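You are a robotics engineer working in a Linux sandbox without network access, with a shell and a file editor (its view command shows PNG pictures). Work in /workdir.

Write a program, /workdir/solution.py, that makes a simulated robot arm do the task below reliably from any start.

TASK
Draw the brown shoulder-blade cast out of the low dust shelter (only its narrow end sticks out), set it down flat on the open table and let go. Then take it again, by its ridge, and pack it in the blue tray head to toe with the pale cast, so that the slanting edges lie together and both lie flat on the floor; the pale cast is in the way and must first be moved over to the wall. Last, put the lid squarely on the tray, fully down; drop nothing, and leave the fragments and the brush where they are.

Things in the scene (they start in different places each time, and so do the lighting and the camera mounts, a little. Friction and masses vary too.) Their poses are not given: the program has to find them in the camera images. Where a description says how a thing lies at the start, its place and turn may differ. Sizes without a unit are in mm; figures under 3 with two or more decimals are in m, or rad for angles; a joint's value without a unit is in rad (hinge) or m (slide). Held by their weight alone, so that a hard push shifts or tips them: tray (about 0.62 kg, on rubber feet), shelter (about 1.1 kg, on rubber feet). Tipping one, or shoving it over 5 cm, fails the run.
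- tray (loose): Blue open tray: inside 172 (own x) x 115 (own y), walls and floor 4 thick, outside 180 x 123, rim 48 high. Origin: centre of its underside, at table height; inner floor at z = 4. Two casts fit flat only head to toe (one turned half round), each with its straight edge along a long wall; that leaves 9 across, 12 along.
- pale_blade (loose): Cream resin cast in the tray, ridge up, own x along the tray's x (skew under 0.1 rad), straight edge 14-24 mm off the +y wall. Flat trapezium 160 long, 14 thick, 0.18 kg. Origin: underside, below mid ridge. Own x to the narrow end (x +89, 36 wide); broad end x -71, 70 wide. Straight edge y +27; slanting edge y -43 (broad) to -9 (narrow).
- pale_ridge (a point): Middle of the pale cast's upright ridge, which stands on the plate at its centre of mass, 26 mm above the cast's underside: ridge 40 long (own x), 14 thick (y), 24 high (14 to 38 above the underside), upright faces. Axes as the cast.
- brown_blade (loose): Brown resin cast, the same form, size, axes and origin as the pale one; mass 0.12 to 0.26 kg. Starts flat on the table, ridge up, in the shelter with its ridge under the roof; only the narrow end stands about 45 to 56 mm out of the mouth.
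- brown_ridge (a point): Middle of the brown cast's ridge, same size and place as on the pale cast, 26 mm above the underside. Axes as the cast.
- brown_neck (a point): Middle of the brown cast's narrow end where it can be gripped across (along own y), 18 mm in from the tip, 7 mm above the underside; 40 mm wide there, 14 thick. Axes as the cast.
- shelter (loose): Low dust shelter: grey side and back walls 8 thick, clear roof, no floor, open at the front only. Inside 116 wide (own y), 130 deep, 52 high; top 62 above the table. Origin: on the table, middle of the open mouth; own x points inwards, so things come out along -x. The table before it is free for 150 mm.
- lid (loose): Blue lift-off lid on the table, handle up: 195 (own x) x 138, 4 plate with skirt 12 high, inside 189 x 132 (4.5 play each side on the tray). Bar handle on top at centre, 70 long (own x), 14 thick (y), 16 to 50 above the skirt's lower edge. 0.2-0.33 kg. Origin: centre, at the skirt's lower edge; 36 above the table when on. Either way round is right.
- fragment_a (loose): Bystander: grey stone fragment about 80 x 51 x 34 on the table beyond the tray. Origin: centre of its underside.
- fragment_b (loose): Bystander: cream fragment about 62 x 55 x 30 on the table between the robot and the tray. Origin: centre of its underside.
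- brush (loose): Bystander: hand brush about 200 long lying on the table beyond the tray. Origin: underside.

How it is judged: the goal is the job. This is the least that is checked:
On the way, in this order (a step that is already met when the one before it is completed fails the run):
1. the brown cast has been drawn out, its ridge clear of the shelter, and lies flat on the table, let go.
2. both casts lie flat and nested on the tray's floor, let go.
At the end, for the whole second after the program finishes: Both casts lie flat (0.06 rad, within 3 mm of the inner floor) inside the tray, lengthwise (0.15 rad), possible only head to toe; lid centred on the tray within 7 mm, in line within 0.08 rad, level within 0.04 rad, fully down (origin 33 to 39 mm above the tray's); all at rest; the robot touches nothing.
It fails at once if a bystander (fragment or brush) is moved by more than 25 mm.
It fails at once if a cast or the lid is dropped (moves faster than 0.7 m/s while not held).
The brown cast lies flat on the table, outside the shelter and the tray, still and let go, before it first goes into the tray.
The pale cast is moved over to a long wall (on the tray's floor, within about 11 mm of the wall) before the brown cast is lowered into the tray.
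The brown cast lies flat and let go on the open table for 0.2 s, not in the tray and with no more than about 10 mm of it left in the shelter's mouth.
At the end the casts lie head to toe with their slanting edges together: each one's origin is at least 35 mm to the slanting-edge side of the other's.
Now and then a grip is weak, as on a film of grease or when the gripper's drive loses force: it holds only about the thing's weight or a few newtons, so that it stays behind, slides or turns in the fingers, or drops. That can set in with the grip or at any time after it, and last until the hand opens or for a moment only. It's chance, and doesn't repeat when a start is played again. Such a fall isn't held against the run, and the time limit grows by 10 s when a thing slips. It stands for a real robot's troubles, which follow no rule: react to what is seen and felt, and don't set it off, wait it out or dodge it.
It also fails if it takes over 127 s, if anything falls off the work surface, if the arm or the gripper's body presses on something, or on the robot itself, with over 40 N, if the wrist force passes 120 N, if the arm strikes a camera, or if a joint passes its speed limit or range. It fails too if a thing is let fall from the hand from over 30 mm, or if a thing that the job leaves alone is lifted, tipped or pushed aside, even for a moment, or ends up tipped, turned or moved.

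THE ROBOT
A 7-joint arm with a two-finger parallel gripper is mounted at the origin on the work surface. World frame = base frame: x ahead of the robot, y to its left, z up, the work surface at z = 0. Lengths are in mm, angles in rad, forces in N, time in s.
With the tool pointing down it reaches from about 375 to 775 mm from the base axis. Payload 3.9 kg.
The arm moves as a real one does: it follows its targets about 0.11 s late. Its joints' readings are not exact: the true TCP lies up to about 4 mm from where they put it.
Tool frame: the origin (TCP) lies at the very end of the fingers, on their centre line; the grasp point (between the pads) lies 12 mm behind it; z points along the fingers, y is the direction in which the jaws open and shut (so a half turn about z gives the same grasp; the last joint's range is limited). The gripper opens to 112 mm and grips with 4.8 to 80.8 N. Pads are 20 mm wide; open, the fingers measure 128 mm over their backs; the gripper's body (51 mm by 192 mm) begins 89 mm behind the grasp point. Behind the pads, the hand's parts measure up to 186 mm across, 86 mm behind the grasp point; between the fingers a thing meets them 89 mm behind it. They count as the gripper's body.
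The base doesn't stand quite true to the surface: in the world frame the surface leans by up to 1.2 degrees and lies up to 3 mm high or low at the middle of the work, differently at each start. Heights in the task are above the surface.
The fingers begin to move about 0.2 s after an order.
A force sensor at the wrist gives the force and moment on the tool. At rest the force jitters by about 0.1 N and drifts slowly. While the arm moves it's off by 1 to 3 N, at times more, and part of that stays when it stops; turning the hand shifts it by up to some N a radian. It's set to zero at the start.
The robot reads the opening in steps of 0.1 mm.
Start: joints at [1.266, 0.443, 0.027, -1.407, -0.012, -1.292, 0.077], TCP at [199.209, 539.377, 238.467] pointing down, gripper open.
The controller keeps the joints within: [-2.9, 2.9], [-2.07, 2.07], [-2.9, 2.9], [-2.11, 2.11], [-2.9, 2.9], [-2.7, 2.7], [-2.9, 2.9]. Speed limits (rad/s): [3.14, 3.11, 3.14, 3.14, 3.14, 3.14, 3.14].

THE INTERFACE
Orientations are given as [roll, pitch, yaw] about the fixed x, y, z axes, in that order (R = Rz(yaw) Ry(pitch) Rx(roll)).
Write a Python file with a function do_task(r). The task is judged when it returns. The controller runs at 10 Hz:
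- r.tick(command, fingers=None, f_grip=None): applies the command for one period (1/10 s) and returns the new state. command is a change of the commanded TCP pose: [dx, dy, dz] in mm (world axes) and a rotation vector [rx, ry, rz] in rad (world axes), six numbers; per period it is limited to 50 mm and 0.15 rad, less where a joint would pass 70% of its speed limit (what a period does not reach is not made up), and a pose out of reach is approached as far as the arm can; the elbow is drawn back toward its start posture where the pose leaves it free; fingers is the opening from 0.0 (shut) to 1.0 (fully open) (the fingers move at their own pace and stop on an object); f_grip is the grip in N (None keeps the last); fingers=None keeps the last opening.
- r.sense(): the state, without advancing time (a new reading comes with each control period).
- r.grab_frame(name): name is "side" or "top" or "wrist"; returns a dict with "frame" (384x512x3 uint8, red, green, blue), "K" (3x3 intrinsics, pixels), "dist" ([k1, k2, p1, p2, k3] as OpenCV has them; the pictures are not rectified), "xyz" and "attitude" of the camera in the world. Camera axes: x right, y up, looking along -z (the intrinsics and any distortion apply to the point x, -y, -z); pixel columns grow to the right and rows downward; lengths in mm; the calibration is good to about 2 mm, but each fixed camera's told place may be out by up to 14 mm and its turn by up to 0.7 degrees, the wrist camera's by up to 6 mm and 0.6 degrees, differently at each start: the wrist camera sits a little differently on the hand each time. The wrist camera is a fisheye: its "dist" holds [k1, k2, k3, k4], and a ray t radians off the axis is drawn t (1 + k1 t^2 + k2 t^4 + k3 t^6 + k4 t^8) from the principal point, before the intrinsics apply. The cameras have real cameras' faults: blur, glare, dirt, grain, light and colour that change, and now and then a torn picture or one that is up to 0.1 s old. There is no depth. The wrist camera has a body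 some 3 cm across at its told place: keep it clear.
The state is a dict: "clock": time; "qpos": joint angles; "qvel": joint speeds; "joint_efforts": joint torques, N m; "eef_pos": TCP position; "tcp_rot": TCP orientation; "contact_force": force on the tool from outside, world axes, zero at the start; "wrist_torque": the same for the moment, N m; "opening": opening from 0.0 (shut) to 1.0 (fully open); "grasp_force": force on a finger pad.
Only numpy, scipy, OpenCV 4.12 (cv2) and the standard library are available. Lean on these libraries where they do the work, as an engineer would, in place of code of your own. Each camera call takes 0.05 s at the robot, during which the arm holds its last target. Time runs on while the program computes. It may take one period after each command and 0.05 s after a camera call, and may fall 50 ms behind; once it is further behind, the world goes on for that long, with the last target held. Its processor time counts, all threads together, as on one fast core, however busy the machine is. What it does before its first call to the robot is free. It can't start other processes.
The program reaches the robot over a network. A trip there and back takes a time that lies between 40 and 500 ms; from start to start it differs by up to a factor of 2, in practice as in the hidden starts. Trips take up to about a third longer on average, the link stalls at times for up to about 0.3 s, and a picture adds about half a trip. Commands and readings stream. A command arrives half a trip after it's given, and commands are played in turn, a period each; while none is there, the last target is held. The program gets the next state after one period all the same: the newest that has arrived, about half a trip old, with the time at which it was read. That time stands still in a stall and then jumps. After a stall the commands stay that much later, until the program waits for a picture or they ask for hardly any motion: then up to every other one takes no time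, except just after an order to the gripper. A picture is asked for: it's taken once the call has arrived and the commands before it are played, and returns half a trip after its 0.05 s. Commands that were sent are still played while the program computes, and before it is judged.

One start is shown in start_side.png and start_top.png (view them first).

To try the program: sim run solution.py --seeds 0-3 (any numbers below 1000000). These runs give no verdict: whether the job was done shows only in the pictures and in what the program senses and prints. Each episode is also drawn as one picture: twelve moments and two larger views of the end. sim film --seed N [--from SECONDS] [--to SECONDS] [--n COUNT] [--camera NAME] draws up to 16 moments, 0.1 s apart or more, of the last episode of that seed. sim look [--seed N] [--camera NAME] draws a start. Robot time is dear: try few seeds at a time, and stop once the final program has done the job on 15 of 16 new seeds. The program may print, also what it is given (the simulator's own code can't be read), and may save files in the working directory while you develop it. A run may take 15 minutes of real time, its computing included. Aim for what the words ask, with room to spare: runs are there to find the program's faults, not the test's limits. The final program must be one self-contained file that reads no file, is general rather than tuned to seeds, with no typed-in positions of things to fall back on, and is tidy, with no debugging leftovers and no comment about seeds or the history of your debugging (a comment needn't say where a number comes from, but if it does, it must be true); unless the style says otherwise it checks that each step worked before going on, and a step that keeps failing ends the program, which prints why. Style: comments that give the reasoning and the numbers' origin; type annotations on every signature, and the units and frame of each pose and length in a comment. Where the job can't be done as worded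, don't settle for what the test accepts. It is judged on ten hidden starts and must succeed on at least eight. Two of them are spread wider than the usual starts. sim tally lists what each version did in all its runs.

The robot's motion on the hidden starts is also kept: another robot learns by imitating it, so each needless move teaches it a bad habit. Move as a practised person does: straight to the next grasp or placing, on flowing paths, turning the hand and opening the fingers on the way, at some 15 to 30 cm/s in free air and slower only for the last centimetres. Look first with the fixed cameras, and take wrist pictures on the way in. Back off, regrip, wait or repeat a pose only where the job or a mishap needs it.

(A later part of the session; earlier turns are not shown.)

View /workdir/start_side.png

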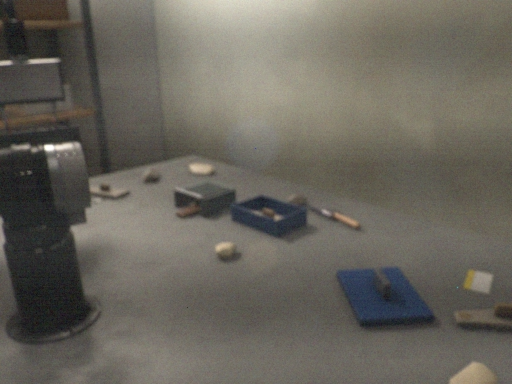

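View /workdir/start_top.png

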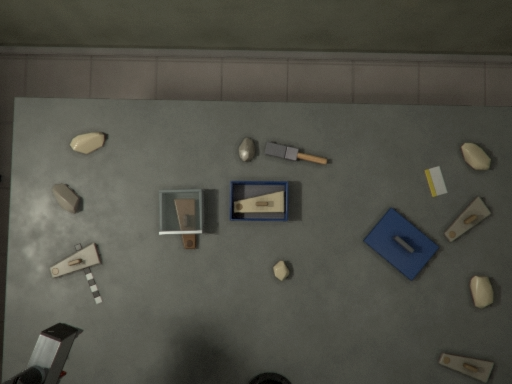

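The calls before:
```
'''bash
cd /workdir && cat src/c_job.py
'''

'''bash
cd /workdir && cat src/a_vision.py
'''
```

```text


# ---------------------------------------------------------------------------------------------
# The job
# ---------------------------------------------------------------------------------------------

# Grasps: the hand frame in the thing's frame (mm). The fingertips stay 5 to 6 mm off the plate
# below them, several times the error in height.
GRASPS = {"pale": shift(z=19), "brown": shift(z=19), "lid": shift(z=22)}
BAR = 14.0          # mm across a ridge or the handle; with SPARE the fingers' backs clear a wall 27 off its middle
GRIP = 30.0         # N; nine times the heaviest weight, and well short of the wrist's limit in a jam
HALF_TURN = shift(yaw=np.pi)
# Roughly where the shelter's frame is in the brown cast's (mm): the tip, at x = 89, stands about 50
# out, and the broad end's middle is at y = -8.
MOUTH = shift(89 - 50, -8, 0, np.pi)

# The pale cast's place in the tray (mm): 1 off the long wall, and its broad end 3 off the end
# wall, which draws its slanting edge back and leaves more room beside it.
PALE_PLACE = shift(-86 + 3 + 71, 57.5 - 1 - 27, FLOOR)
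CARRY = ROOF + 20   # mm from the table to a thing's underside as it sets off: the shelter is the tallest
SKIM = 6.0          # mm that a cast is lifted to move it along; the arm's friction swallows up to 2.5
MIDDLE = 575.0      # mm ahead of the base: the middle of the arm's reach, and the table frame's origin
TRIES = 5

# Ways down into place: (mm above it, mm/s to get there). Each begins 16 to 20 mm over the rim.
# Were the cast to slip out, the fingers would shut and run on into the top of its ridge, 19 mm
# above the grasp, until the news arrives 0.6 s later: at 14 mm/s that is under 9 mm.
DESCENTS = {"brown": ((64, 120), (52, 50), (36, 60), (25, 30), (0.5, 14)),
            "lid": ((28, 120), (16, 40), (0.7, 18))}

# How well a pose is known beforehand (mm, rad): [x, y, z, tilt_x, tilt_y, yaw].
LYING = (5, 5, 0.3, 0.001, 0.001, 0.05)         # flat on the table or the tray's floor
NUDGED = (2, 2, 0, 0, 0, 0.015)                 # since it was last seen
HELD = (2, 0.4, 0.7, 0.005, 0.005, 0.01)        # as it was gripped
SLID = (5, 0, 8, 0, 0.15, 0)                    # it can slide and pivot only in the pads' plane
PERCHED = (0, 0, 3, 0.04, 0.04, 0)              # added where lying flat is what is to be checked
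FALLEN = (15, 15, 20, 0.3, 0.3, 0.15)
READING = (0.5, 0.5, 0.6, 0.002, 0.002, 0.002)  # the joints' error, from one picture to the next


def tilt(pose: Array) -> float:
    """How far a pose leans in its frame, rad."""
    return float(np.hypot(pose[3], pose[4]))


def flat(pose: Array, level: float) -> Array:
    """A pose laid flat at height level (mm) in its frame."""
    return np.array([pose[0], pose[1], level, 0.0, 0.0, pose[5]])


def within_walls(frame: Array) -> bool:
    """Whether a frame's origin (4x4, tray frame, mm) lies within the tray's walls."""
    return bool(np.all(np.abs(frame[:2, 3]) < (86, 57.5)))


class Job:
    """The steps of the task. A step raises Mishap if it did not work, and is then tried again."""

    def __init__(self, robot: Any) -> None:
        self.robot, self.scene = robot, Scene()
        self.top = Picture(robot.grab_frame("top"))
        self.picture = Picture(robot.grab_frame("wrist"))   # the latest from the wrist
        self.arm = Arm(robot)
        # The camera's told seat in the hand frame (4x4, mm), taken while the arm is at rest.
        self.seat = np.linalg.inv(hand_of(self.arm.state)) @ self.picture.told
        self.lost: set[str] = set()     # things that got away and have to be looked for
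        self.gripped = 0.0              # mm between the pads when the present grip closed
        self.tray_yaw = 0.0             # the hand's yaw (world, rad) when it last measured the tray

    def run(self) -> None:
        """Do the whole job."""
        # The surface leans by up to 1.2 degrees and lies up to 3 mm off.
        self.scene.put("table", None, [MIDDLE, 0, 0, 0, 0, 0], (0, 0, 2, 0.01, 0.01, 0))
        self.repeat("calibrating the wrist camera", self.calibrate)
        self.repeat("finding the things", self.survey)
        self.repeat("measuring the tray", self.measure_tray)
        self.repeat("moving the pale cast to the wall", self.move_pale)
        self.repeat("drawing the brown cast out", self.draw_brown)
        self.repeat("packing the brown cast", self.pack_brown)
        self.repeat("putting the lid on", self.close_lid)
        self.arm.move(Leg(raised(self.arm.pose, 70), BRISK))

    def repeat(self, title: str, step: Callable[[bool], None]) -> None:
        """Try a step, telling it whether this is a retry, until it works; give up after TRIES."""
        for attempt in range(TRIES):
            try:
                step(attempt > 0)
            except Mishap as mishap:
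                self.report(f"{title}: {mishap}")
            else:
                self.report(f"{title}: done")
                return
        raise Failure(f"{title} failed {TRIES} times")

    def report(self, news: str) -> None:
        """Print a line of progress."""
        print(f"{self.arm.state['clock']:5.1f} s  {news}")

    # ----- seeing

    def snap(self) -> None:
        """Take a wrist picture, once the arm, which runs 0.11 s late, has come to rest."""
        self.arm.hold(1)
        self.picture = Picture(self.robot.grab_frame("wrist"))
        self.arm.refresh()

    def place_hand(self) -> None:
        """Put the hand into the scene as it stood when the latest wrist picture was taken."""
        self.scene.put("hand", None, pose_of(self.picture.told @ np.linalg.inv(self.seat)), READING)
        self.scene.shapes["hand"] = hand_shape(self.arm.opening)

    def behind_hand(self, frame: Array) -> Callable[[Array], Array]:
        """A test for points (mm, in frame: 4x4, world) that the gripper hides from its camera."""
        to_hand = np.linalg.inv(self.scene.world("hand")) @ frame
        eye, prisms = self.scene.between("hand", "camera")[:3, 3], self.scene.shapes["hand"]
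        return lambda points: np.any([prism.hides(eye, apply(to_hand, points)) for prism in prisms], axis=0)

    def locate(self, name: str, span: Numbers, turn: float, step: float) -> float:
        """Move a thing to where its pattern best matches the latest picture, within +-span (mm,
        its own x and y) and +-turn (rad, in steps). Returns the contrast found."""
        scene = self.scene
        yaws = step * np.arange(-round(turn / step), round(turn / step) + 1)
        found, contrast = next(search(self.picture, scene.between(name, "camera"), PATTERNS[name], span, yaws,
                                      2.0, blank=self.behind_hand(scene.world(name))))
        scene.mean[scene.slot[name]] = pose_of(scene.between(scene.parent[name], name) @ matrix(found))
        return contrast

    def look(self, *names: str, span: float = 0.0) -> bool:
        """Update the named things from a wrist picture, after seeking the first within +-span (mm).
        If they do not fit, take another, as that one may have been torn, and cast a wider net."""
        before = copy.deepcopy(self.scene)
        for reaches, turn, enough in (((5, 4, 3, 2, 2), 0.16, 0.65), ((12, 9, 6, 4, 3, 2, 2), 0.5, 0.5)):
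            self.snap()
            self.place_hand()
            if span:
                self.locate(names[0], (span, span), turn, 0.04)
            if min(self.scene.fit(self.picture, names, reaches).values()) > enough:
                if "tray" in names:
                    self.tray_yaw = self.arm.pose[5]
                return True
            self.scene = copy.deepcopy(before)
        return False

    def look_held(self, name: str, with_tray: bool, span: float) -> bool:
        """See how a thing hangs in the hand and, with_tray, where that is (sought within +-span, mm)."""
        slot = self.scene.slot[name]
        gripped = self.scene.mean[slot]
        self.scene.loosen(name, SLID)
        self.scene.loosen("tray", NUDGED)
        seen = self.look("tray", name, span=span) if with_tray else self.look(name)
        # Half hidden, a cast's outline was seen to be out by up to 3 mm in height and 0.05 rad in
        # pitch. The grasp gives both better than that, so only a clear slide is believed.
        change = np.abs(self.scene.mean[slot] - gripped)
        if change[2] < 5 and change[4] < 0.09:
            self.scene.mean[slot[2:5]] = gripped[2:5]
        return seen

    def calibrate(self, retry: bool) -> None:
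        """Find how the camera really sits, from the gripper's own outline in its picture."""
        if retry:
            self.snap()
        self.place_hand()
        self.scene.put("camera", "hand", pose_of(self.seat), (3, 3, 3, 0.005, 0.005, 0.005))
        # 6 mm of error at the body's edge, 100 mm from the camera, is 12 px.
        if self.scene.fit(self.picture, ["hand"], (16, 14, 10, 6, 3, 2, 2))["hand"] < 0.6:
            raise Mishap("the gripper's outline was not found")

    def survey(self, retry: bool) -> None:
        """Find the lid, the tray and both casts in the top picture."""
        scene = self.scene
        if retry:
            self.top = Picture(self.robot.grab_frame("top"))
        picture = self.top
        camera = np.linalg.inv(scene.world("table")) @ picture.told
        taken: list[Array] = []

        def passed_over(points: Array) -> Array:
            """Points (table frame, mm) far out of reach or on something already found."""
            out = np.hypot(points[:, 0] + MIDDLE, points[:, 1]) > 930
            for frame in taken:
                out |= np.all(np.abs(apply(frame, points)[:, :2]) < (98, 70), axis=1)
            return out

        def matches(name: str, period: float) -> Iterator[tuple[Array, float]]:
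            """Places on the table (mm) that look like a thing which repeats every period (rad)."""
            return search(picture, camera, PATTERNS[name], (280, 600), np.arange(0, period, 0.07), 4.0,
                          blank=passed_over)

        def sheltered(match: tuple[Array, float]) -> float:
            """A cast's contrast times that of a shelter round it."""
            view = np.linalg.inv(matrix(match[0]) @ MOUTH) @ camera
            frame = next(search(picture, view, PATTERNS["shelter"], (18, 30), np.linspace(-0.2, 0.2, 9), 3.0))
            return match[1] * frame[1]

        for name in ("lid", "tray"):
            pose, contrast = next(matches(name, np.pi))
            if contrast < 0.06:
                raise Mishap(f"no {name} in the top picture")
            scene.put(name, "table", pose, LYING)
            taken.append(np.linalg.inv(matrix(pose)))
        # Under glare on the roof, the brush's handle or a spare cast can look browner than the brown one.
        pose, contrast = max(itertools.islice(matches("brown", 2 * np.pi), 8), key=sheltered)
        if contrast < 0.025:
            raise Mishap("no brown cast in the top picture")
        scene.put("brown", "table", pose, LYING)
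        camera = np.linalg.inv(scene.world("tray")) @ picture.told
        yaws = np.add.outer([0, np.pi], np.arange(-0.12, 0.13, 0.06)).ravel()
        pale, contrast = next(search(picture, camera, PATTERNS["pale"], (24, 36), yaws, 3.0, FLOOR))
        if contrast < 0.08:
            raise Mishap("no pale cast in the tray")
        # The tray looks alike both ways round; its x points as the pale cast's does.
        turn = HALF_TURN if pale[5] > np.pi / 2 else np.eye(4)
        scene.put("tray", "table", pose_of(scene.between("table", "tray") @ turn), LYING)
        scene.put("pale", "tray", pose_of(turn @ matrix(pale)), LYING)

    def measure_tray(self, retry: bool) -> None:
        """On the way in to the pale cast, measure it and the tray."""
        rough = self.scene.between("table", "tray")
        if not retry:
            self.hover(self.grasp("pale", PALE_PLACE), BAR + SPARE)
        if not self.look("tray", "pale", span=44):
            raise Mishap("the tray and the cast in it were not recognised")
        # The top camera is out by about the same everywhere.
        error = (self.scene.between("table", "tray") - rough)[:2, 3]
        self.top.told[:2, 3] += error
        for name in ("brown", "lid"):
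            self.scene.mean[self.scene.slot[name][:2]] += error

    def recover(self, name: str) -> None:
        """Look from above for a thing that got away. It may lie anywhere near, and may lean on
        the tray, so its outline is fitted from several first guesses and the best fit is kept."""
        arm, scene = self.arm, self.scene
        centre = shift(*scene.between("table", name)[:2, 3])    # in the table frame
        above = aim(scene.world("table") @ centre @ shift(yaw=arm.pose[5]) @ shift(-60, 0, 190))
        arm.move(*self.way_out(), Leg(above, BRISK, BAR + SPARE))
        self.snap()
        self.place_hand()
        camera = np.linalg.inv(centre) @ scene.between("table", "camera")
        blank = self.behind_hand(scene.world("table") @ centre)
        yaws = np.arange(0, np.pi if name == "lid" else 2 * np.pi, 0.1)
        fits = []
        for level, leans in ((0, [(0, 0)]), (RIM - 6, [(0, 0)]),
                             (RIM / 2, [(0.3, 0), (-0.3, 0), (0, 0.3), (0, -0.3)])):
            found, _ = next(search(self.picture, camera, PATTERNS[name], (150, 150), yaws, 4.0, level, blank))
            for lean in leans:
                trial = copy.deepcopy(scene)
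                trial.put(name, "table", pose_of(centre @ matrix(found) @ matrix([0, 0, 0, *lean, 0])), FALLEN)
                support = trial.fit(self.picture, [name], (12, 10, 8, 6, 4, 3, 2, 2))[name]
                pose = pose_of(trial.between("table", name))
                # It cannot be under the table or in the air, and the hand cannot follow a steep lean.
                if support > 0.55 and -10 < pose[2] < ROOF + 15 and tilt(pose) < 0.7:
                    fits.append((support, pose, trial))
        if not fits:
            raise Mishap("it was not found again lying so that it can be taken")
        _, pose, best = max(fits, key=lambda fit: fit[0])
        if abs(pose[2]) < 6 and tilt(pose) < 0.1 and not within_walls(best.between("tray", name)):
            best.put(name, "table", flat(pose, 0.0), LYING)
        self.scene = best
        self.lost.discard(name)

    # ----- handling

    def grasp(self, name: str, place: Array | None) -> Array:
        """The hand frame (4x4, world, mm) for taking a thing that is to go to place (4x4, tray
        frame; None: either way round): whichever way needs less turning within the wrist's range."""
        def turning(way: Array) -> float:
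            frames = [self.scene.world(name) @ way]
            if place is not None:
                frames.append(self.scene.world("tray") @ place @ way)
            yaws = [aim(frame)[5] for frame in frames]
            beyond = max(abs(yaw - bearing(frame)) for yaw, frame in zip(yaws, frames)) - WRIST_RANGE
            return float(np.abs(np.diff([self.arm.pose[5], *yaws])).sum() + 15 * max(beyond, 0.0))
< truncated lines 273-286 >
... opening (mm) on the way."""
        self.arm.move(*self.way_out(), Leg(aim(grasp @ shift(-25, 0, 90)), TRAVEL, opening))

    def inspect(self, name: str, grasp: Array, opening: float) -> None:
        """Hover over a grasp (4x4, world, mm) with the fingers at opening (mm), and measure the thing."""
        self.hover(grasp, opening)
        self.scene.loosen(name, NUDGED)
        if not self.look(name, span=44):
            self.lost.add(name)
            raise Mishap("it was not where it was expected")

    def take(self, name: str, grasp: Array, width: float, *via: Leg) -> None:
        """Go down on a grasp (4x4, world, mm), from above or else by way of via, and grip
        something that should be width (mm) across."""
        arm = self.arm
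        legs = via or (Leg(aim(grasp @ shift(z=42)), BRISK), Leg(aim(grasp @ shift(z=10)), NEAR))
        if not arm.move(*legs, Leg(aim(grasp), LAST), stop=arm.pressed(10)):
            arm.ease_off()
            self.lost.add(name)
            raise Mishap("the fingers met something on the way down")
        # A grip that lacks force is closed once more on the spot; one of the wrong width is a miss.
        for second in (False, True):
            force, gap = arm.grip(GRIP, width), arm.opening
            if force > 0.6 * GRIP and abs(gap - width) < 6:
                break
            arm.ease_off(width + SPARE)
            arm.hold(4)
            if second or abs(gap - width) >= 6:
                raise Mishap(f"poor grip, {force:.0f} N across {gap:.0f} mm")
        self.gripped = arm.opening
        held = pose_of(np.linalg.inv(grasp) @ self.scene.world(name))
        held[2] += grasp[2, 3] - arm.state["eef_pos"][2]    # sideways the jaws centre it; in height they don't
        self.scene.put(name, "hand", held, HELD)

    def open_fingers(self) -> None:
        """End the present grip."""
        self.arm.ease_off(self.gripped + SPARE)
        self.arm.hold(2)    # the fingers start 0.2 s after the order

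    def slipped(self) -> bool:
        """Whether the fingers have shut further, as they do when the thing has left them."""
        return self.arm.opening < self.gripped - 3

    def check_held(self, name: str) -> None:
        """If the thing has left the hand, note about where and raise Mishap."""
        if not self.slipped():
            return
        scene = self.scene
        fell = hand_of(self.arm.state) @ scene.between("hand", name)
        on_table, in_tray = (np.linalg.inv(scene.world(frame)) @ fell for frame in ("table", "tray"))
        if name == "pale":
            scene.put(name, "tray", flat(pose_of(in_tray), FLOOR), LYING)
        else:
            scene.put(name, "table", flat(pose_of(on_table), 0.0), LYING)
            # What stayed behind lies as it did; what fell on the way or in the tray may lie anyhow.
            if on_table[2, 3] > RIM or within_walls(in_tray):
                self.lost.add(name)
        self.open_fingers()     # they may still pinch the cast's very tip, and must not lift it by that
        raise Mishap("it slipped out of the fingers")

    def holding_at(self, name: str, frame: Array) -> Array:
        """The hand's pose (world, mm) that brings the held thing to frame (4x4, world, mm)."""
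        return aim(frame @ self.scene.between(name, "hand"))

    def set_down(self, name: str, *legs: Leg, jam: float = np.inf) -> bool:
        """Follow the legs, which end where the held thing should touch down, and feel it do so.
        False if it met something with jam (N) well above its place: the tray's rim would stop the
        lid 12 mm short, the pale cast the brown one 14.

        The arm is stiff (10 to 20 N/mm, measured) and a force is answered some 0.6 s late, so
        the legs do nearly all the way and what is left is crept at 2 mm/s.
        """
        arm = self.arm
        jammed = arm.pressed(jam)
        if arm.move(*legs, stop=lambda: jammed() or self.slipped()):
            touched = arm.pressed(2.5)
            for _ in range(28):
                if jammed() or touched() or self.slipped():
                    break
                arm.step(raised(arm.pose, -0.2))
        self.check_held(name)
        return not (jammed() and arm.state["eef_pos"][2] - legs[-1].pose[2] > 6.5)

    def let_go(self, name: str, parent: str, level: float) -> None:
        """Open the fingers; the thing should then lie at height level (mm) in parent's frame."""
        placed = matrix(self.arm.pose) @ self.scene.between("hand", name)
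        self.scene.put(name, parent, flat(pose_of(np.linalg.inv(self.scene.world(parent)) @ placed), level), LYING)
        self.open_fingers()

    def skim(self, name: str, frames: Sequence[Array], speed: float) -> None:
        """Lift the held thing just clear, lead it through frames (4x4, world, mm) at speed (mm/s)
        and set it down at the last."""
        poses = [self.holding_at(name, frame) for frame in frames]
        self.set_down(name, Leg(raised(self.arm.pose, SKIM), 40),
                      *(Leg(raised(pose, SKIM), speed) for pose in poses), Leg(poses[-1], 20))

    def over(self, name: str, place: Array, height: float, short: float = 0.0) -> Array:
        """The hand's pose (world, mm) that holds a thing height (mm) above place (4x4, tray frame),
        drawn back along the hand's x by short (mm)."""
        pose = self.holding_at(name, self.scene.world("tray") @ shift(z=height) @ place)
        return aim(matrix(pose) @ shift(-short))

    def deliver(self, name: str, place: Array, back: Numbers, unsure: bool) -> None:
        """Carry the held thing to above place (4x4, tray frame, mm), see how it hangs, lower it
        into place and let go. As it rises it first moves by back (world x, y; mm).

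        The lid hides the tray, and goes on by the tray's last measurement. When a mishap has left
        that unsure, it waits 60 mm short, from where the tray's end can be seen as well.
        """
        arm, descent, high = self.arm, DESCENTS[name], CARRY - place[2, 3]
        short, span = 60.0 * (unsure and name == "lid"), 0.0
        # Straight up and clear, levelling the thing if it lay aslant, then across at that height.
        across = self.over(name, place, high, short)
        loose = raised(arm.pose, 25) + [*back, 0, 0, 0, 0]
        aloft = np.r_[loose[:2], max(across[2], loose[2] + 20), across[3:5], loose[5]]
        legs = [Leg(loose, NEAR), Leg(aloft, BRISK), Leg(across, TRAVEL)]
        for _ in range(TRIES):
            view = self.over(name, place, high if short else descent[0][0], short)
            arm.move(*legs, Leg(view, descent[0][1]), stop=self.slipped)
            self.check_held(name)
            seen = self.look_held(name, name != "lid" or short > 0, span)
            self.check_held(name)
            if seen:
                stages = descent if short else descent[1:]
                if self.set_down(name, *(Leg(self.over(name, place, z), speed) for z, speed in stages), jam=10):
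                    self.let_go(name, "tray", place[2, 3])
                    self.scene.loosen(name, PERCHED)
                    return
                arm.ease_off()
            self.report(f"{name}: {'caught on the way down' if seen else 'not recognised over the tray'}")
            legs = [Leg(self.over(name, place, descent[0][0]), NEAR)]
            short, span = 60.0 * (name == "lid"), 0.0 if seen else 50.0     # the tray may have been shoved
        raise Failure(f"the {name} could not be brought into place; it is still in the hand")

    # ----- the steps

    def brown_place(self) -> tuple[Array, float]:
        """The brown cast's place (4x4, tray frame, mm), midway between the far wall and the pale
        cast as that lies, and the room (mm) that there is across."""
        x = 86 - 5 - 71     # broad end 5 mm off its end wall, narrow end 7 mm off the other
        (x0, y0, _), (x1, y1, _) = footprint(self.scene.between("tray", "pale"))[:2]    # its slanting edge
        slant = footprint(shift(x, yaw=np.pi))[:2]
        touching = np.min(y0 + (slant[:, 0] - x0) * (y1 - y0) / (x1 - x0) - slant[:, 1])
        at_wall = -57.5 + 27
        return shift(x, (touching + at_wall) / 2, FLOOR, np.pi), float(touching - at_wall)

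    def clearance(self) -> float:
        """How far (mm) the brown cast's innermost corner lies outside the shelter's mouth."""
        return float(-footprint(self.scene.between("shelter", "brown"))[:, 0].max())

    def brown_packed(self) -> bool:
        """Whether the brown cast was seen flat on the tray's floor, head to toe with the pale one.
        Riding on that one's edge it would lean by 14 / 70 = 0.2 rad and stand 6 mm high."""
        pose = pose_of(self.scene.between("tray", "brown"), np.pi)
        inside = np.all(np.abs(footprint(matrix(pose))[:, :2]) < (86 + 3, 57.5 + 3))
        return bool(inside and abs(pose[5] - np.pi) < 0.1 and pose[2] < FLOOR + 4.5 and tilt(pose) < 0.09)

    def lid_on(self) -> bool:
        """Whether the lid was seen square on the tray and fully down. With one side of its skirt
        on the rim it would lean by at least 12 / 189 = 0.06 rad and stand 6 mm high."""
        pose = pose_of(self.scene.between("tray", "lid"))
        return bool(np.all(np.abs(pose[:2]) < 6.5) and abs(wrap(pose[5], np.pi)) < 0.07
                    and abs(pose[2] - LID_ON) < 3.5 and tilt(pose) < 0.04)

    def pale_placed(self) -> bool:
        """Whether the pale cast was seen within 5 mm of its wall, leaving half of the 9 mm of room."""
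        gap = 57.5 - footprint(self.scene.between("tray", "pale"))[2:, 1].min()     # its straight edge
        return bool(gap < 5 and self.brown_place()[1] > 4.5)

    def move_pale(self, retry: bool) -> None:
        """Move the pale cast over to the wall along its straight edge."""
        if retry:
            self.inspect("pale", self.grasp("pale", PALE_PLACE), BAR + SPARE)
            if self.pale_placed():
                return
        self.take("pale", self.grasp("pale", PALE_PLACE), BAR)
        self.skim("pale", [self.scene.world("tray") @ PALE_PLACE], 45)
        self.let_go("pale", "tray", FLOOR)
        self.scene.loosen("tray", NUDGED)
        if not (self.look("pale", "tray") and self.pale_placed()):
            raise Mishap("it was not seen lying along the wall")

    def find_shelter(self) -> None:
        """Find the shelter round the brown cast in the latest picture."""
        self.scene.put("shelter", "table", pose_of(self.scene.between("table", "brown") @ MOUTH), np.zeros(6))
        if self.locate("shelter", (14, 36), 0.3, 0.02) < 0.02:
            del self.scene.parent["shelter"]
            raise Mishap("the shelter was not recognised")

    def draw_brown(self, retry: bool) -> None:
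        """Take the brown cast by its neck, draw it out of the shelter and let it go."""
        if "brown" in self.lost:
            self.recover("brown")
        self.inspect("brown", self.scene.world("brown") @ NECK, NECK_WIDTH + SPARE + 3)
        if "shelter" not in self.scene.parent:
            self.find_shelter()
        if self.clearance() > -3:   # it slipped when it was already out
            return
        scene, shelter = self.scene, self.scene.world("shelter")
        boxes = [(scene.between("shelter", name), SHAPES[name][0].corners) for name in ("tray", "lid")]
        room = room_map(self.top, np.linalg.inv(shelter) @ self.top.told, boxes)
        # A slippery grip on the tapering neck can squeeze the cast further in. The fingers then take
        # it nearer the tip, to stay 22 mm from the mouth: half their width, the roof's lip and a margin.
        cast = scene.between("shelter", "brown")
        neck = shift(np.clip(22 + (cast @ NECK)[0, 3], 0, 14)) @ NECK
        way = [shelter @ matrix(pose) for pose in plan_draw(cast, neck, room)]
        self.take("brown", scene.world("brown") @ neck, NECK_WIDTH)
        self.skim("brown", way, 150)
        self.let_go("brown", "table", 0.0)
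        if not self.look("brown", span=30):
            self.lost.add("brown")
            raise Mishap("it was not seen lying flat on the table")
        if self.clearance() < -3:
            raise Mishap(f"{-self.clearance():.0f} mm of it are still inside")

    def pack_brown(self, retry: bool) -> None:
        """Take the brown cast by its ridge and lower it into the tray beside the pale one."""
        if "brown" in self.lost:
            self.recover("brown")
        place, hop = self.brown_place()[0], ()
        grasp = self.grasp("brown", place)
        if retry or abs(aim(grasp)[5] - self.arm.pose[5]) > 0.5:
            self.inspect("brown", grasp, BAR + SPARE)
            if self.brown_packed():     # it slipped into its place
                return
        else:
            # From the neck the fingers hop along the plate, 14 mm thick, to come down astride the ridge.
            up = raised(self.arm.pose, max(26 - self.height(self.arm.pose[:3]), 0))
            ahead = aim(shift(*(42 * self.scene.world("brown")[:3, 0])) @ grasp @ shift(z=11))
            hop = (Leg(up, NEAR), Leg(ahead, NEAR, BAR + SPARE), Leg(aim(grasp @ shift(z=7)), 110))
        # Backing off to 12 mm from the mouth while rising keeps the broad end from under the roof.
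        at_mouth = abs(self.scene.between("shelter", "brown")[1, 3]) < 66 and -20 < self.clearance() < 12
        back = -self.scene.world("shelter")[:2, 0] * (12 - self.clearance()) * at_mouth
        self.take("brown", self.grasp("brown", place), BAR, *hop)
        self.deliver("brown", place, back, retry)
        self.scene.loosen("tray", NUDGED)
        if not (self.look("brown", "tray") and self.brown_packed()):
            self.lost.add("brown")
            raise Mishap("it was not seen lying flat beside the pale cast")

    def close_lid(self, retry: bool) -> None:
        """Take the lid by its handle and lower it on to the tray."""
        if "lid" in self.lost:
            self.recover("lid")
        self.inspect("lid", self.grasp("lid", None), BAR + SPARE)
        if self.lid_on():   # it slipped into its place
            return
        self.take("lid", self.grasp("lid", None), BAR)
        # Either way round is right. With the hand turned as it was when it measured the tray, what
        # is left of the camera's error (about 1 mm) is the same for lid and tray, and cancels.
        tray = self.scene.world("tray")
        place = min((shift(z=LID_ON), shift(z=LID_ON) @ HALF_TURN),
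                    key=lambda way: abs(self.holding_at("lid", tray @ way)[5] - self.tray_yaw))
        self.deliver("lid", place, (0, 0), retry)
        if not (self.look("lid") and self.lid_on()):
            self.lost.add("lid")
            raise Mishap("it was not seen square on the tray and fully down")


def do_task(r: Any) -> None:
    """Entry point: do the job with the robot r, or print why it had to stop."""
    try:
        Job(r).run()
    except Failure as failure:
        print(f"Stopped: {failure}")
```

```text
from __future__ import annotations

import copy
import itertools
from dataclasses import dataclass
from typing import Any, Callable, Iterator, Sequence

import cv2
import numpy as np
from scipy.optimize import approx_fprime
from scipy.spatial.transform import Rotation

cv2.setNumThreads(1)  # processor time counts over all threads, so more of them gain nothing

Array = np.ndarray
Numbers = Sequence[float] | np.ndarray


class Mishap(Exception):
    """A step did not work and may be tried again; the text says what happened."""


class Failure(Exception):
    """The job cannot go on; the text says why."""


# ---------------------------------------------------------------------------------------------
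# Poses
# ---------------------------------------------------------------------------------------------

def matrix(pose: Numbers) -> Array:
    """4x4 transform (mm) of a pose [x, y, z, tilt_x, tilt_y, yaw]."""
    out = np.eye(4)
    c, s = np.cos(pose[5]), np.sin(pose[5])
    tilt = cv2.Rodrigues(np.array([pose[3], pose[4], 0.0]))[0]
    out[:3, :3] = tilt @ [[c, -s, 0.0], [s, c, 0.0], [0.0, 0.0, 1.0]]
    out[:3, 3] = pose[:3]
    return out


def pose_of(transform: Array, near_yaw: float = 0.0) -> Array:
    """Pose of a 4x4 transform (mm), with the yaw (rad) that lies within pi of near_yaw."""
    up = transform[:3, 2]
    tilt = np.array([-up[1], up[0], 0.0]) / np.sinc(np.arccos(np.clip(up[2], -1, 1)) / np.pi)
    turn = cv2.Rodrigues(-tilt)[0] @ transform[:3, :3]
    yaw = near_yaw + wrap(np.arctan2(turn[1, 0], turn[0, 0]) - near_yaw)
    return np.array([*transform[:3, 3], tilt[0], tilt[1], yaw])


def shift(x: float = 0.0, y: float = 0.0, z: float = 0.0, yaw: float = 0.0) -> Array:
    """4x4 transform that moves by x, y, z (mm) and turns by yaw (rad)."""
    return matrix([x, y, z, 0.0, 0.0, yaw])


def wrap(angle: float, period: float = 2 * np.pi) -> float:
    """The angle (rad) brought to within half a period of zero."""
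    return (angle + period / 2) % period - period / 2


def apply(transform: Array, points: Array) -> Array:
    """Points (..., 3; mm) carried by a 4x4 transform."""
    return points @ transform[:3, :3].T + transform[:3, 3]


def from_rpy(xyz: Numbers, rpy: Numbers) -> Array:
    """4x4 transform of a position (mm) and roll, pitch, yaw (rad) as the interface gives them."""
    out = shift(*xyz)
    out[:3, :3] = Rotation.from_euler("xyz", rpy).as_matrix()
    return out


def hand_of(state: dict[str, Any]) -> Array:
    """The hand frame in the world (4x4, mm) as the joints read: the tool frame, z turned up."""
    return from_rpy(state["eef_pos"], state["tcp_rot"]) @ np.diag([1.0, -1.0, -1.0, 1.0])


# ---------------------------------------------------------------------------------------------
# Shapes: all in mm in the thing's own frame, from the task's description unless noted
# ---------------------------------------------------------------------------------------------

# Colour cues: weights on red, green and blue of a picture in which the table is (1, 1, 1), and an
# offset; what is sought comes out positive. Where the weights sum to zero the cue is a hue, and
# does not respond to shadows on the grey table.
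BLUE = (-0.7, -0.3, 1.0, 0.0)
NOT_BLUE = (0.7, 0.3, -1.0, 1.0)
RED = (1.0, -0.5, -0.5, 0.0)
CREAM = (1.0, 0.0, -0.8, 0.0)
LIGHT = (0.33, 0.33, 0.33, 0.0)
DARK = (-0.33, -0.33, -0.33, 3.0)


def box(x0: float, x1: float, y0: float, y1: float) -> Array:
    """Corners (mm) of a rectangle, counter-clockwise."""
    return np.array([[x0, y0], [x1, y0], [x1, y1], [x0, y1]], float)


@dataclass
class Prism:
    """An upright convex prism (mm, in its owner's frame): the building block of all shapes."""
    corners: Array                  # counter-clockwise
    bottom: float
    top: float
    cue: Numbers | None = None      # higher inside the outline than outside; None: not measured
    opaque: bool = True             # whether it hides what is behind it
    capped: bool = True             # False: the real part goes on above top, so no edge is there

    def __post_init__(self) -> None:
        """Describe the faces as normals . point <= offsets (own frame, mm)."""
        along = np.roll(self.corners, -1, axis=0) - self.corners
        sides = along[:, ::-1] * [1, -1] / np.linalg.norm(along, axis=1, keepdims=True)
        self.normals = np.vstack([np.pad(sides, ((0, 0), (0, 1))), [0, 0, -1], [0, 0, 1]])
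        self.offsets = np.r_[np.sum(sides * self.corners, axis=1), -self.bottom, self.top]
        self.centre = np.r_[self.corners.mean(axis=0), (self.bottom + self.top) / 2]

    def outline(self, eye: Array, spacing: float = 4.0) -> tuple[Array, Array]:
        """Points on the silhouette seen from eye, and the edges' directions (own frame, mm)."""
        facing = self.normals @ eye > self.offsets
        points, directions = [np.zeros((0, 3))], [np.zeros((0, 3))]
        for i, (a, b) in enumerate(zip(self.corners, np.roll(self.corners, -1, axis=0))):
            level = self.bottom if facing[i] else self.top
            edges = [(np.r_[a, level], np.r_[b, level])] if facing[i] or self.capped else []
            if facing[i] != facing[(i - 1) % len(self.corners)]:
                edges.append((np.r_[a, self.bottom], np.r_[a, self.top]))
            for start, end in edges:
                length = np.linalg.norm(end - start)
                steps = np.arange(3.0, length - 2.9, spacing)  # corners are blurred: leave out 3 mm
                points.append(start + np.outer(steps, end - start) / length)
                directions.append(np.tile((end - start) / length, (len(steps), 1)))
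        return np.vstack(points), np.vstack(directions)

    def hides(self, eye: Array, points: Array, margin: float = 2.0) -> Array:
        """Which points the prism, grown sideways by margin, hides from eye (own frame, mm)."""
        room = self.offsets + margin * (self.normals[:, 2] == 0) - self.normals @ eye
        rate = (points - eye) @ self.normals.T + 1e-9
        enter = np.where(rate < 0, room / rate, 0.0).max(axis=1)
        leave = np.where(rate > 0, room / rate, 0.995).min(axis=1)
        return enter < np.minimum(leave, 0.995)


CAST = np.array([[-71, -43], [89, -9], [89, 27], [-71, 27]], float)
# The plate's edges are rounded by about 3 mm and fall off into shade, so its silhouette is that
# of a slab from z = 3 to 11, about 0.6 mm inside the outline (fitted to wrist pictures).
CAST_SEEN = CAST + 0.6 * np.array([[1, 1.2], [-1, 0.8], [-1, -1], [1, -1]])
RIDGE = box(-20, 20, -7, 7)
FLOOR = 4.0         # the tray's inner floor above its underside
RIM = 48.0          # the tray's rim above its underside
LID_ON = 36.0       # the lid's origin above the tray's when it is on
ROOF = 62.0         # the shelter's top above the table
FULL_OPENING = 112.0    # between the pads

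SHAPES = {
    # The tray's silhouette lies 1.2 mm below its rim (from the heights at which things touched down).
    # Its walls, for what they hide, are thin slabs that hides() grows to about their true thickness.
    "tray": [Prism(box(-90, 90, -61.5, 61.5), 0, RIM - 1.2, BLUE, opaque=False),
             Prism(box(-86, 86, 58.5, 59), 0, RIM), Prism(box(-86, 86, -59, -58.5), 0, RIM),
             Prism(box(87, 87.5, -57.5, 57.5), 0, RIM), Prism(box(-87.5, -87, -57.5, 57.5), 0, RIM)],
    "pale": [Prism(CAST_SEEN, 3, 11, CREAM), Prism(RIDGE, 14, 38)],
    "brown": [Prism(CAST_SEEN, 3, 11, RED), Prism(RIDGE, 14, 38)],
    "lid": [Prism(box(-97.5, 97.5, -69, 69), 0, 16, BLUE), Prism(box(-35, 35, -7, 7), 16, 50, NOT_BLUE)],
    "shelter": [Prism(box(0, 10, -66, 66), 52, ROOF),
                Prism(box(0, 138, 58, 66), 0, ROOF), Prism(box(0, 138, -66, -58), 0, ROOF)],
}


def hand_shape(opening: float) -> list[Prism]:
    """The gripper in the hand frame (mm) with the pads opening mm apart.

    The visible sizes of body and pads were fitted to wrist pictures so that the camera's seat
    comes out, on average, where it is told to be. The fingers' backs only serve to hide things.
    """
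    shape = [Prism(box(-24.2, 24.2, -97.4, 97.4), 106.6, 150, DARK, capped=False)]
    for side in (1, -1):
        pad, blade, root = (sorted(side * (opening / 2 + np.array(span)))
                            for span in ((0.2, 1.7), (4, 8), (4, 14)))
        shape += [Prism(box(-10, 10, *pad), 2, 46, RED, capped=False),
                  Prism(box(-11, 11, *blade), 0, 50), Prism(box(-13, 13, *root), 45, 98)]
    return shape


# ---------------------------------------------------------------------------------------------
# Pictures
# ---------------------------------------------------------------------------------------------

class Picture:
    """One camera frame, balanced so that the table is (1, 1, 1)."""

    def __init__(self, frame: dict[str, Any]) -> None:
        self.intrinsics, self.distortion = np.array(frame["K"]), np.array(frame["dist"])
        self.told = from_rpy(frame["xyz"], frame["attitude"])  # camera in the world, mm
        self.image = cv2.GaussianBlur(frame["frame"].astype(np.float32), (0, 0), 0.7)
        # Most of the surface around the middle of the view is bare table, so its median colour
        # is the light's. Rows from 240 on are left out: the wrist camera sees the gripper there.
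        self.image /= np.median(self.image[110:240:3, 100:412:3].reshape(-1, 3), axis=0) + 1.0

    def project(self, points: Array) -> Array:
        """Pixels (N, 2) of points (N, 3) in the camera's frame (mm)."""
        rays = (points * [1, -1, -1])[:, None]
        model = cv2.fisheye if len(self.distortion) == 4 else cv2
        zero = np.zeros(3)
        return model.projectPoints(rays, zero, zero, self.intrinsics, self.distortion)[0][:, 0]

    def sample(self, pixels: Array, cue: Numbers) -> Array:
        """A colour cue at pixels (rows, columns, 2)."""
        colours = cv2.remap(self.image, pixels.astype(np.float32), None, cv2.INTER_LINEAR,
                            borderMode=cv2.BORDER_REPLICATE)
        return colours @ np.float32(cue[:3]) + np.float32(cue[3])

    def find_edges(self, pixels: Array, outward: Array, cue: Numbers, reach: float) -> tuple[Array, Array]:
        """How far out (px) from each pixel the cue falls most steeply, and whether it clearly does."""
        steps = np.arange(-reach - 1.5, reach + 1.6, 0.5)
        across = pixels[:, None] + steps[:, None] * outward[:, None]
        along = (outward[:, ::-1] * [1, -1])[:, None]
        profile = np.mean([self.sample(across + k * along, cue) for k in (-1.2, 0.0, 1.2)], axis=0)
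        fall, steps = profile[:, :-4] - profile[:, 4:], steps[2:-2]  # over 2 px
        peaks = (fall[:, 1:-1] >= fall[:, :-2]) & (fall[:, 1:-1] > fall[:, 2:])
        # Only a fall from above zero can be the thing's edge; one from the tray's dark floor to its
        # blue wall is none of a cast's. Of several edges the nearer is the likelier.
        strength = peaks * np.minimum(fall, profile[:, :-4] + 0.03)[:, 1:-1]
        rows = np.arange(len(pixels))
        best = np.argmax(strength * np.exp(-(steps[1:-1] / reach) ** 2), axis=1)
        before, peak, after = (fall[rows, best + k] for k in (0, 1, 2))
        vertex = 0.25 * (after - before) / np.maximum(2 * peak - before - after, 1e-6)  # of a parabola
        return steps[best + 1] + np.clip(vertex, -0.5, 0.5), strength[rows, best] > 0.035  # above the grain


@dataclass
class Pattern:
    """How a thing looks from above: areas (own frame, mm), painted in turn, that are high (+1),
    low (-1) or of no account (0) in a cue."""
    cue: Numbers
    ceiling: float                  # the cue is cut off here, so that no glint outvotes the shape
    height: float                   # of the areas above the thing's origin, mm
    areas: list[tuple[Array, int]]


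AROUND_CAST = CAST + np.sign(CAST - [0, 9]) * 10
PATTERNS = {
    "tray": Pattern(BLUE, 0.35, RIM, [(box(-102, 102, -74, 74), -1), (box(-90, 90, -61.5, 61.5), 1),
                                      (box(-82, 82, -53, 53), 0), (box(-70, 70, -40, 40), -1)]),
    "lid": Pattern(BLUE, 0.35, 16, [(box(-110, 110, -81, 81), -1), (box(-97, 97, -69, 69), 1)]),
    "pale": Pattern(CREAM, 0.5, 14, [(AROUND_CAST, -1), (CAST, 1)]),
    "brown": Pattern(RED, 0.3, 14, [(AROUND_CAST, -1), (CAST, 1)]),
    # Through the clear roof the tops of the walls, and a lip over the mouth, show as a light frame.
    "shelter": Pattern(LIGHT, 2.0, ROOF, [(box(-7, 145, -73, 73), -1), (box(0, 138, -66, 66), 1),
                                          (box(9, 130, -58, 58), -1), (box(16, 123, -51, 51), 0)]),
}


def search(picture: Picture, camera: Array, pattern: Pattern, span: Numbers, yaws: Numbers, cell: float,
           level: float = 0.0, blank: Callable[[Array], Array] | None = None) -> Iterator[tuple[Array, float]]:
    """Matches of a pattern in a plan view of the picture, best first: the pose and the contrast.

    camera (4x4), the poses, their span of +-x, +-y and their height level are all in one frame,
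    in mm; cell is the plan's grain. blank tells which points of the plan to pass over.
    """
    half = int(max(np.linalg.norm(corners, axis=1).max() for corners, _ in pattern.areas) / cell) + 1
    xs, ys = (cell * np.arange(-count, count + 1) for count in np.int32(np.divide(span, cell)) + half)
    grid = np.stack(np.meshgrid(xs, ys, [level + pattern.height]), axis=-1).reshape(-1, 3)
    pixels = picture.project(apply(np.linalg.inv(camera), grid)).reshape(len(ys), len(xs), 2)
    plan = picture.sample(pixels, pattern.cue)
    if abs(sum(pattern.cue[:3])) < 1e-6:
        # A hue counts for as much in shade as in light; the 0.15 keeps down the grain in the dark.
        plan /= picture.sample(pixels, LIGHT) + 0.15
    plan = np.clip(plan, -0.05, pattern.ceiling)    # glare can tint the table to a little below zero
    if blank is not None:
        plan[blank(grid).reshape(plan.shape)] = 0.0
    scores = []
    for yaw in yaws:
        paint = np.zeros((2 * half + 1, 2 * half + 1), np.float32)
        for corners, sign in pattern.areas:
            spots = corners @ shift(yaw=yaw)[:2, :2].T / cell + half
            cv2.fillConvexPoly(paint, np.round(spots * 16).astype(np.int32), sign, shift=4)
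        kernel = (paint > 0) / np.sum(paint > 0) - (paint < 0) / np.sum(paint < 0)
        scores.append(cv2.matchTemplate(plan, np.float32(kernel), cv2.TM_CCORR))
    scores = np.array(scores)
    best = scores.max(axis=0)
    while True:
        _, contrast, _, (i, j) = cv2.minMaxLoc(best)
        yield np.array([xs[i + half], ys[j + half], level, 0, 0, yaws[scores[:, j, i].argmax()]]), contrast
        cv2.circle(best, (i, j), int(70 / cell), -1.0, cv2.FILLED)  # the next is to be another thing


# ---------------------------------------------------------------------------------------------
# What is known about the scene
# ---------------------------------------------------------------------------------------------

class Scene:
    """Poses of the things, each in its parent's frame (mm, rad), with their joint covariance.

    An iterated Kalman filter: every wrist picture updates the things in view, the table's lean
    and the camera's seat together, from the distances between drawn and seen outlines. Each thing
    also has a fringe: how far (px) blur and shading push its outline outwards. Without that, a
    tenth of a pixel would pass for half a millimetre of height.
    """
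    NAMES = ("table", "hand", "camera", "tray", "pale", "brown", "lid", "shelter")
    FRINGE_SIGMA = 0.3  # px
    EDGE_SIGMA = 1.0    # px; more than one point's scatter, as points along an edge err together

    def __init__(self) -> None:
        self.mean = np.zeros(7 * len(self.NAMES))
        self.covariance = np.eye(len(self.mean)) * self.FRINGE_SIGMA ** 2
        self.slot = {name: np.arange(7 * i, 7 * i + 6) for i, name in enumerate(self.NAMES)}
        self.fringe = {name: 7 * i + 6 for i, name in enumerate(self.NAMES)}
        self.parent: dict[str, str | None] = {}     # of the things found so far
        self.shapes = dict(SHAPES)

    def put(self, name: str, parent: str | None, pose: Numbers, sigma: Numbers) -> None:
        """Start a thing afresh at a pose +- sigma (mm, rad) in parent's frame (None: the world)."""
        slot = self.slot[name]
        self.parent[name], self.mean[slot] = parent, pose
        self.covariance[slot] = self.covariance[:, slot] = 0.0
        self.loosen(name, sigma)

    def loosen(self, name: str, sigma: Numbers) -> None:
        """Allow that a thing has moved by about sigma (mm, rad, in its parent's frame)."""
        self.covariance[self.slot[name], self.slot[name]] += np.square(sigma) + 1e-10

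    def world(self, name: str | None, mean: Array | None = None) -> Array:
        """A thing's frame in the world (4x4, mm)."""
        if name is None:
            return np.eye(4)
        mean = self.mean if mean is None else mean
        return self.world(self.parent[name], mean) @ matrix(mean[self.slot[name]])

    def between(self, frame: str, name: str, mean: Array | None = None) -> Array:
        """A thing's frame in another's (4x4, mm)."""
        return np.linalg.inv(self.world(frame, mean)) @ self.world(name, mean)

    def hidden(self, points: Array, own: Prism | None = None) -> Array:
        """Which points (camera frame, mm) lie behind some prism other than own."""
        out = np.zeros(len(points), bool)
        for name in self.parent:
            camera = self.between(name, "camera")
            for prism in self.shapes.get(name, []):
                if prism.opaque and prism is not own:
                    out |= prism.hides(camera[:3, 3], apply(camera, points))
        return out

    def measure(self, picture: Picture, name: str, reach: float) -> tuple[Array, Array, Array, Array]:
        """A thing's visible outline: points (own frame, mm), outward normals in the picture,
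        the edges found within reach (px), and whether one was."""
        to_camera = self.between("camera", name)
        parts = [(np.zeros((0, 3)), np.zeros((0, 2)), np.zeros((0, 2)), np.zeros(0, bool))]
        for prism in self.shapes[name]:
            if prism.cue is None:
                continue
            points, directions = prism.outline(np.linalg.inv(to_camera)[:3, 3])
            keep = ~self.hidden(apply(to_camera, points), prism)
            if not keep.any():
                continue
            points, directions = points[keep], directions[keep]
            pixels = picture.project(apply(to_camera, points))
            along = picture.project(apply(to_camera, points + directions)) - pixels
            outward = along[:, ::-1] * [1, -1] / np.linalg.norm(along, axis=1, keepdims=True)
            inside = picture.project(apply(to_camera, prism.centre[None]))
            outward *= np.sign(np.sum((pixels - inside) * outward, axis=1, keepdims=True))
            distance, found = picture.find_edges(pixels, outward, prism.cue, reach)
            parts.append((points, outward, pixels + distance[:, None] * outward, found))
        return tuple(np.concatenate(column) for column in zip(*parts))

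    def fit(self, picture: Picture, names: Sequence[str], reaches: Numbers) -> dict[str, float]:
        """Update from the named things' outlines, searching within each of reaches (px) in turn.
        Returns for each the share of its visible outline that lies within 1 px of an edge;
        where no edge shows at all, as in deep shade, the outline counts half."""
        for name in names:  # light and background differ from picture to picture
            self.covariance[self.fringe[name], self.fringe[name]] += (self.FRINGE_SIGMA / 2) ** 2
        prior, information = self.mean.copy(), np.linalg.inv(self.covariance)
        for reach in reaches:
            hessian, gradient, support = information.copy(), information @ (prior - self.mean), {}
            for name in names:
                points, outward, edges, found = self.measure(picture, name, reach)
                if not found.any():
                    support[name] = 0.0
                    continue
                links = sorted(self.chain(name) ^ self.chain("camera"))
                free = np.concatenate([self.slot[link] for link in links] + [[self.fringe[name]]])

                def misses(values: Array) -> Array:
                    """How far (px) the drawn outline lies outside the edges, with the free entries at values."""
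                    mean = self.mean.copy()
                    mean[free] = values
                    drawn = picture.project(apply(self.between("camera", name, mean), points))
                    return np.sum((drawn - edges) * outward, axis=1) + values[-1]

                miss = misses(self.mean[free])
                jacobian = approx_fprime(self.mean[free], misses, 1e-5)
                # Cauchy weights: shadows, glints and dirt give false edges that must not pull.
                weight = found / (1 + (3 * miss / reach) ** 2) / self.EDGE_SIGMA ** 2
                hessian[np.ix_(free, free)] += jacobian.T @ (weight[:, None] * jacobian)
                gradient[free] -= jacobian.T @ (weight * miss)
                support[name] = float(np.sum(found & (np.abs(miss) < 1.0)) / np.sum(np.where(found, 1.0, 0.5)))
            self.mean = self.mean + np.linalg.solve(hessian, gradient)
        self.covariance = np.linalg.inv(hessian)
        return support

    def chain(self, name: str | None) -> set[str]:
        """A thing and all the frames it hangs from."""
        return set() if name is None else {name} | self.chain(self.parent[name])
```

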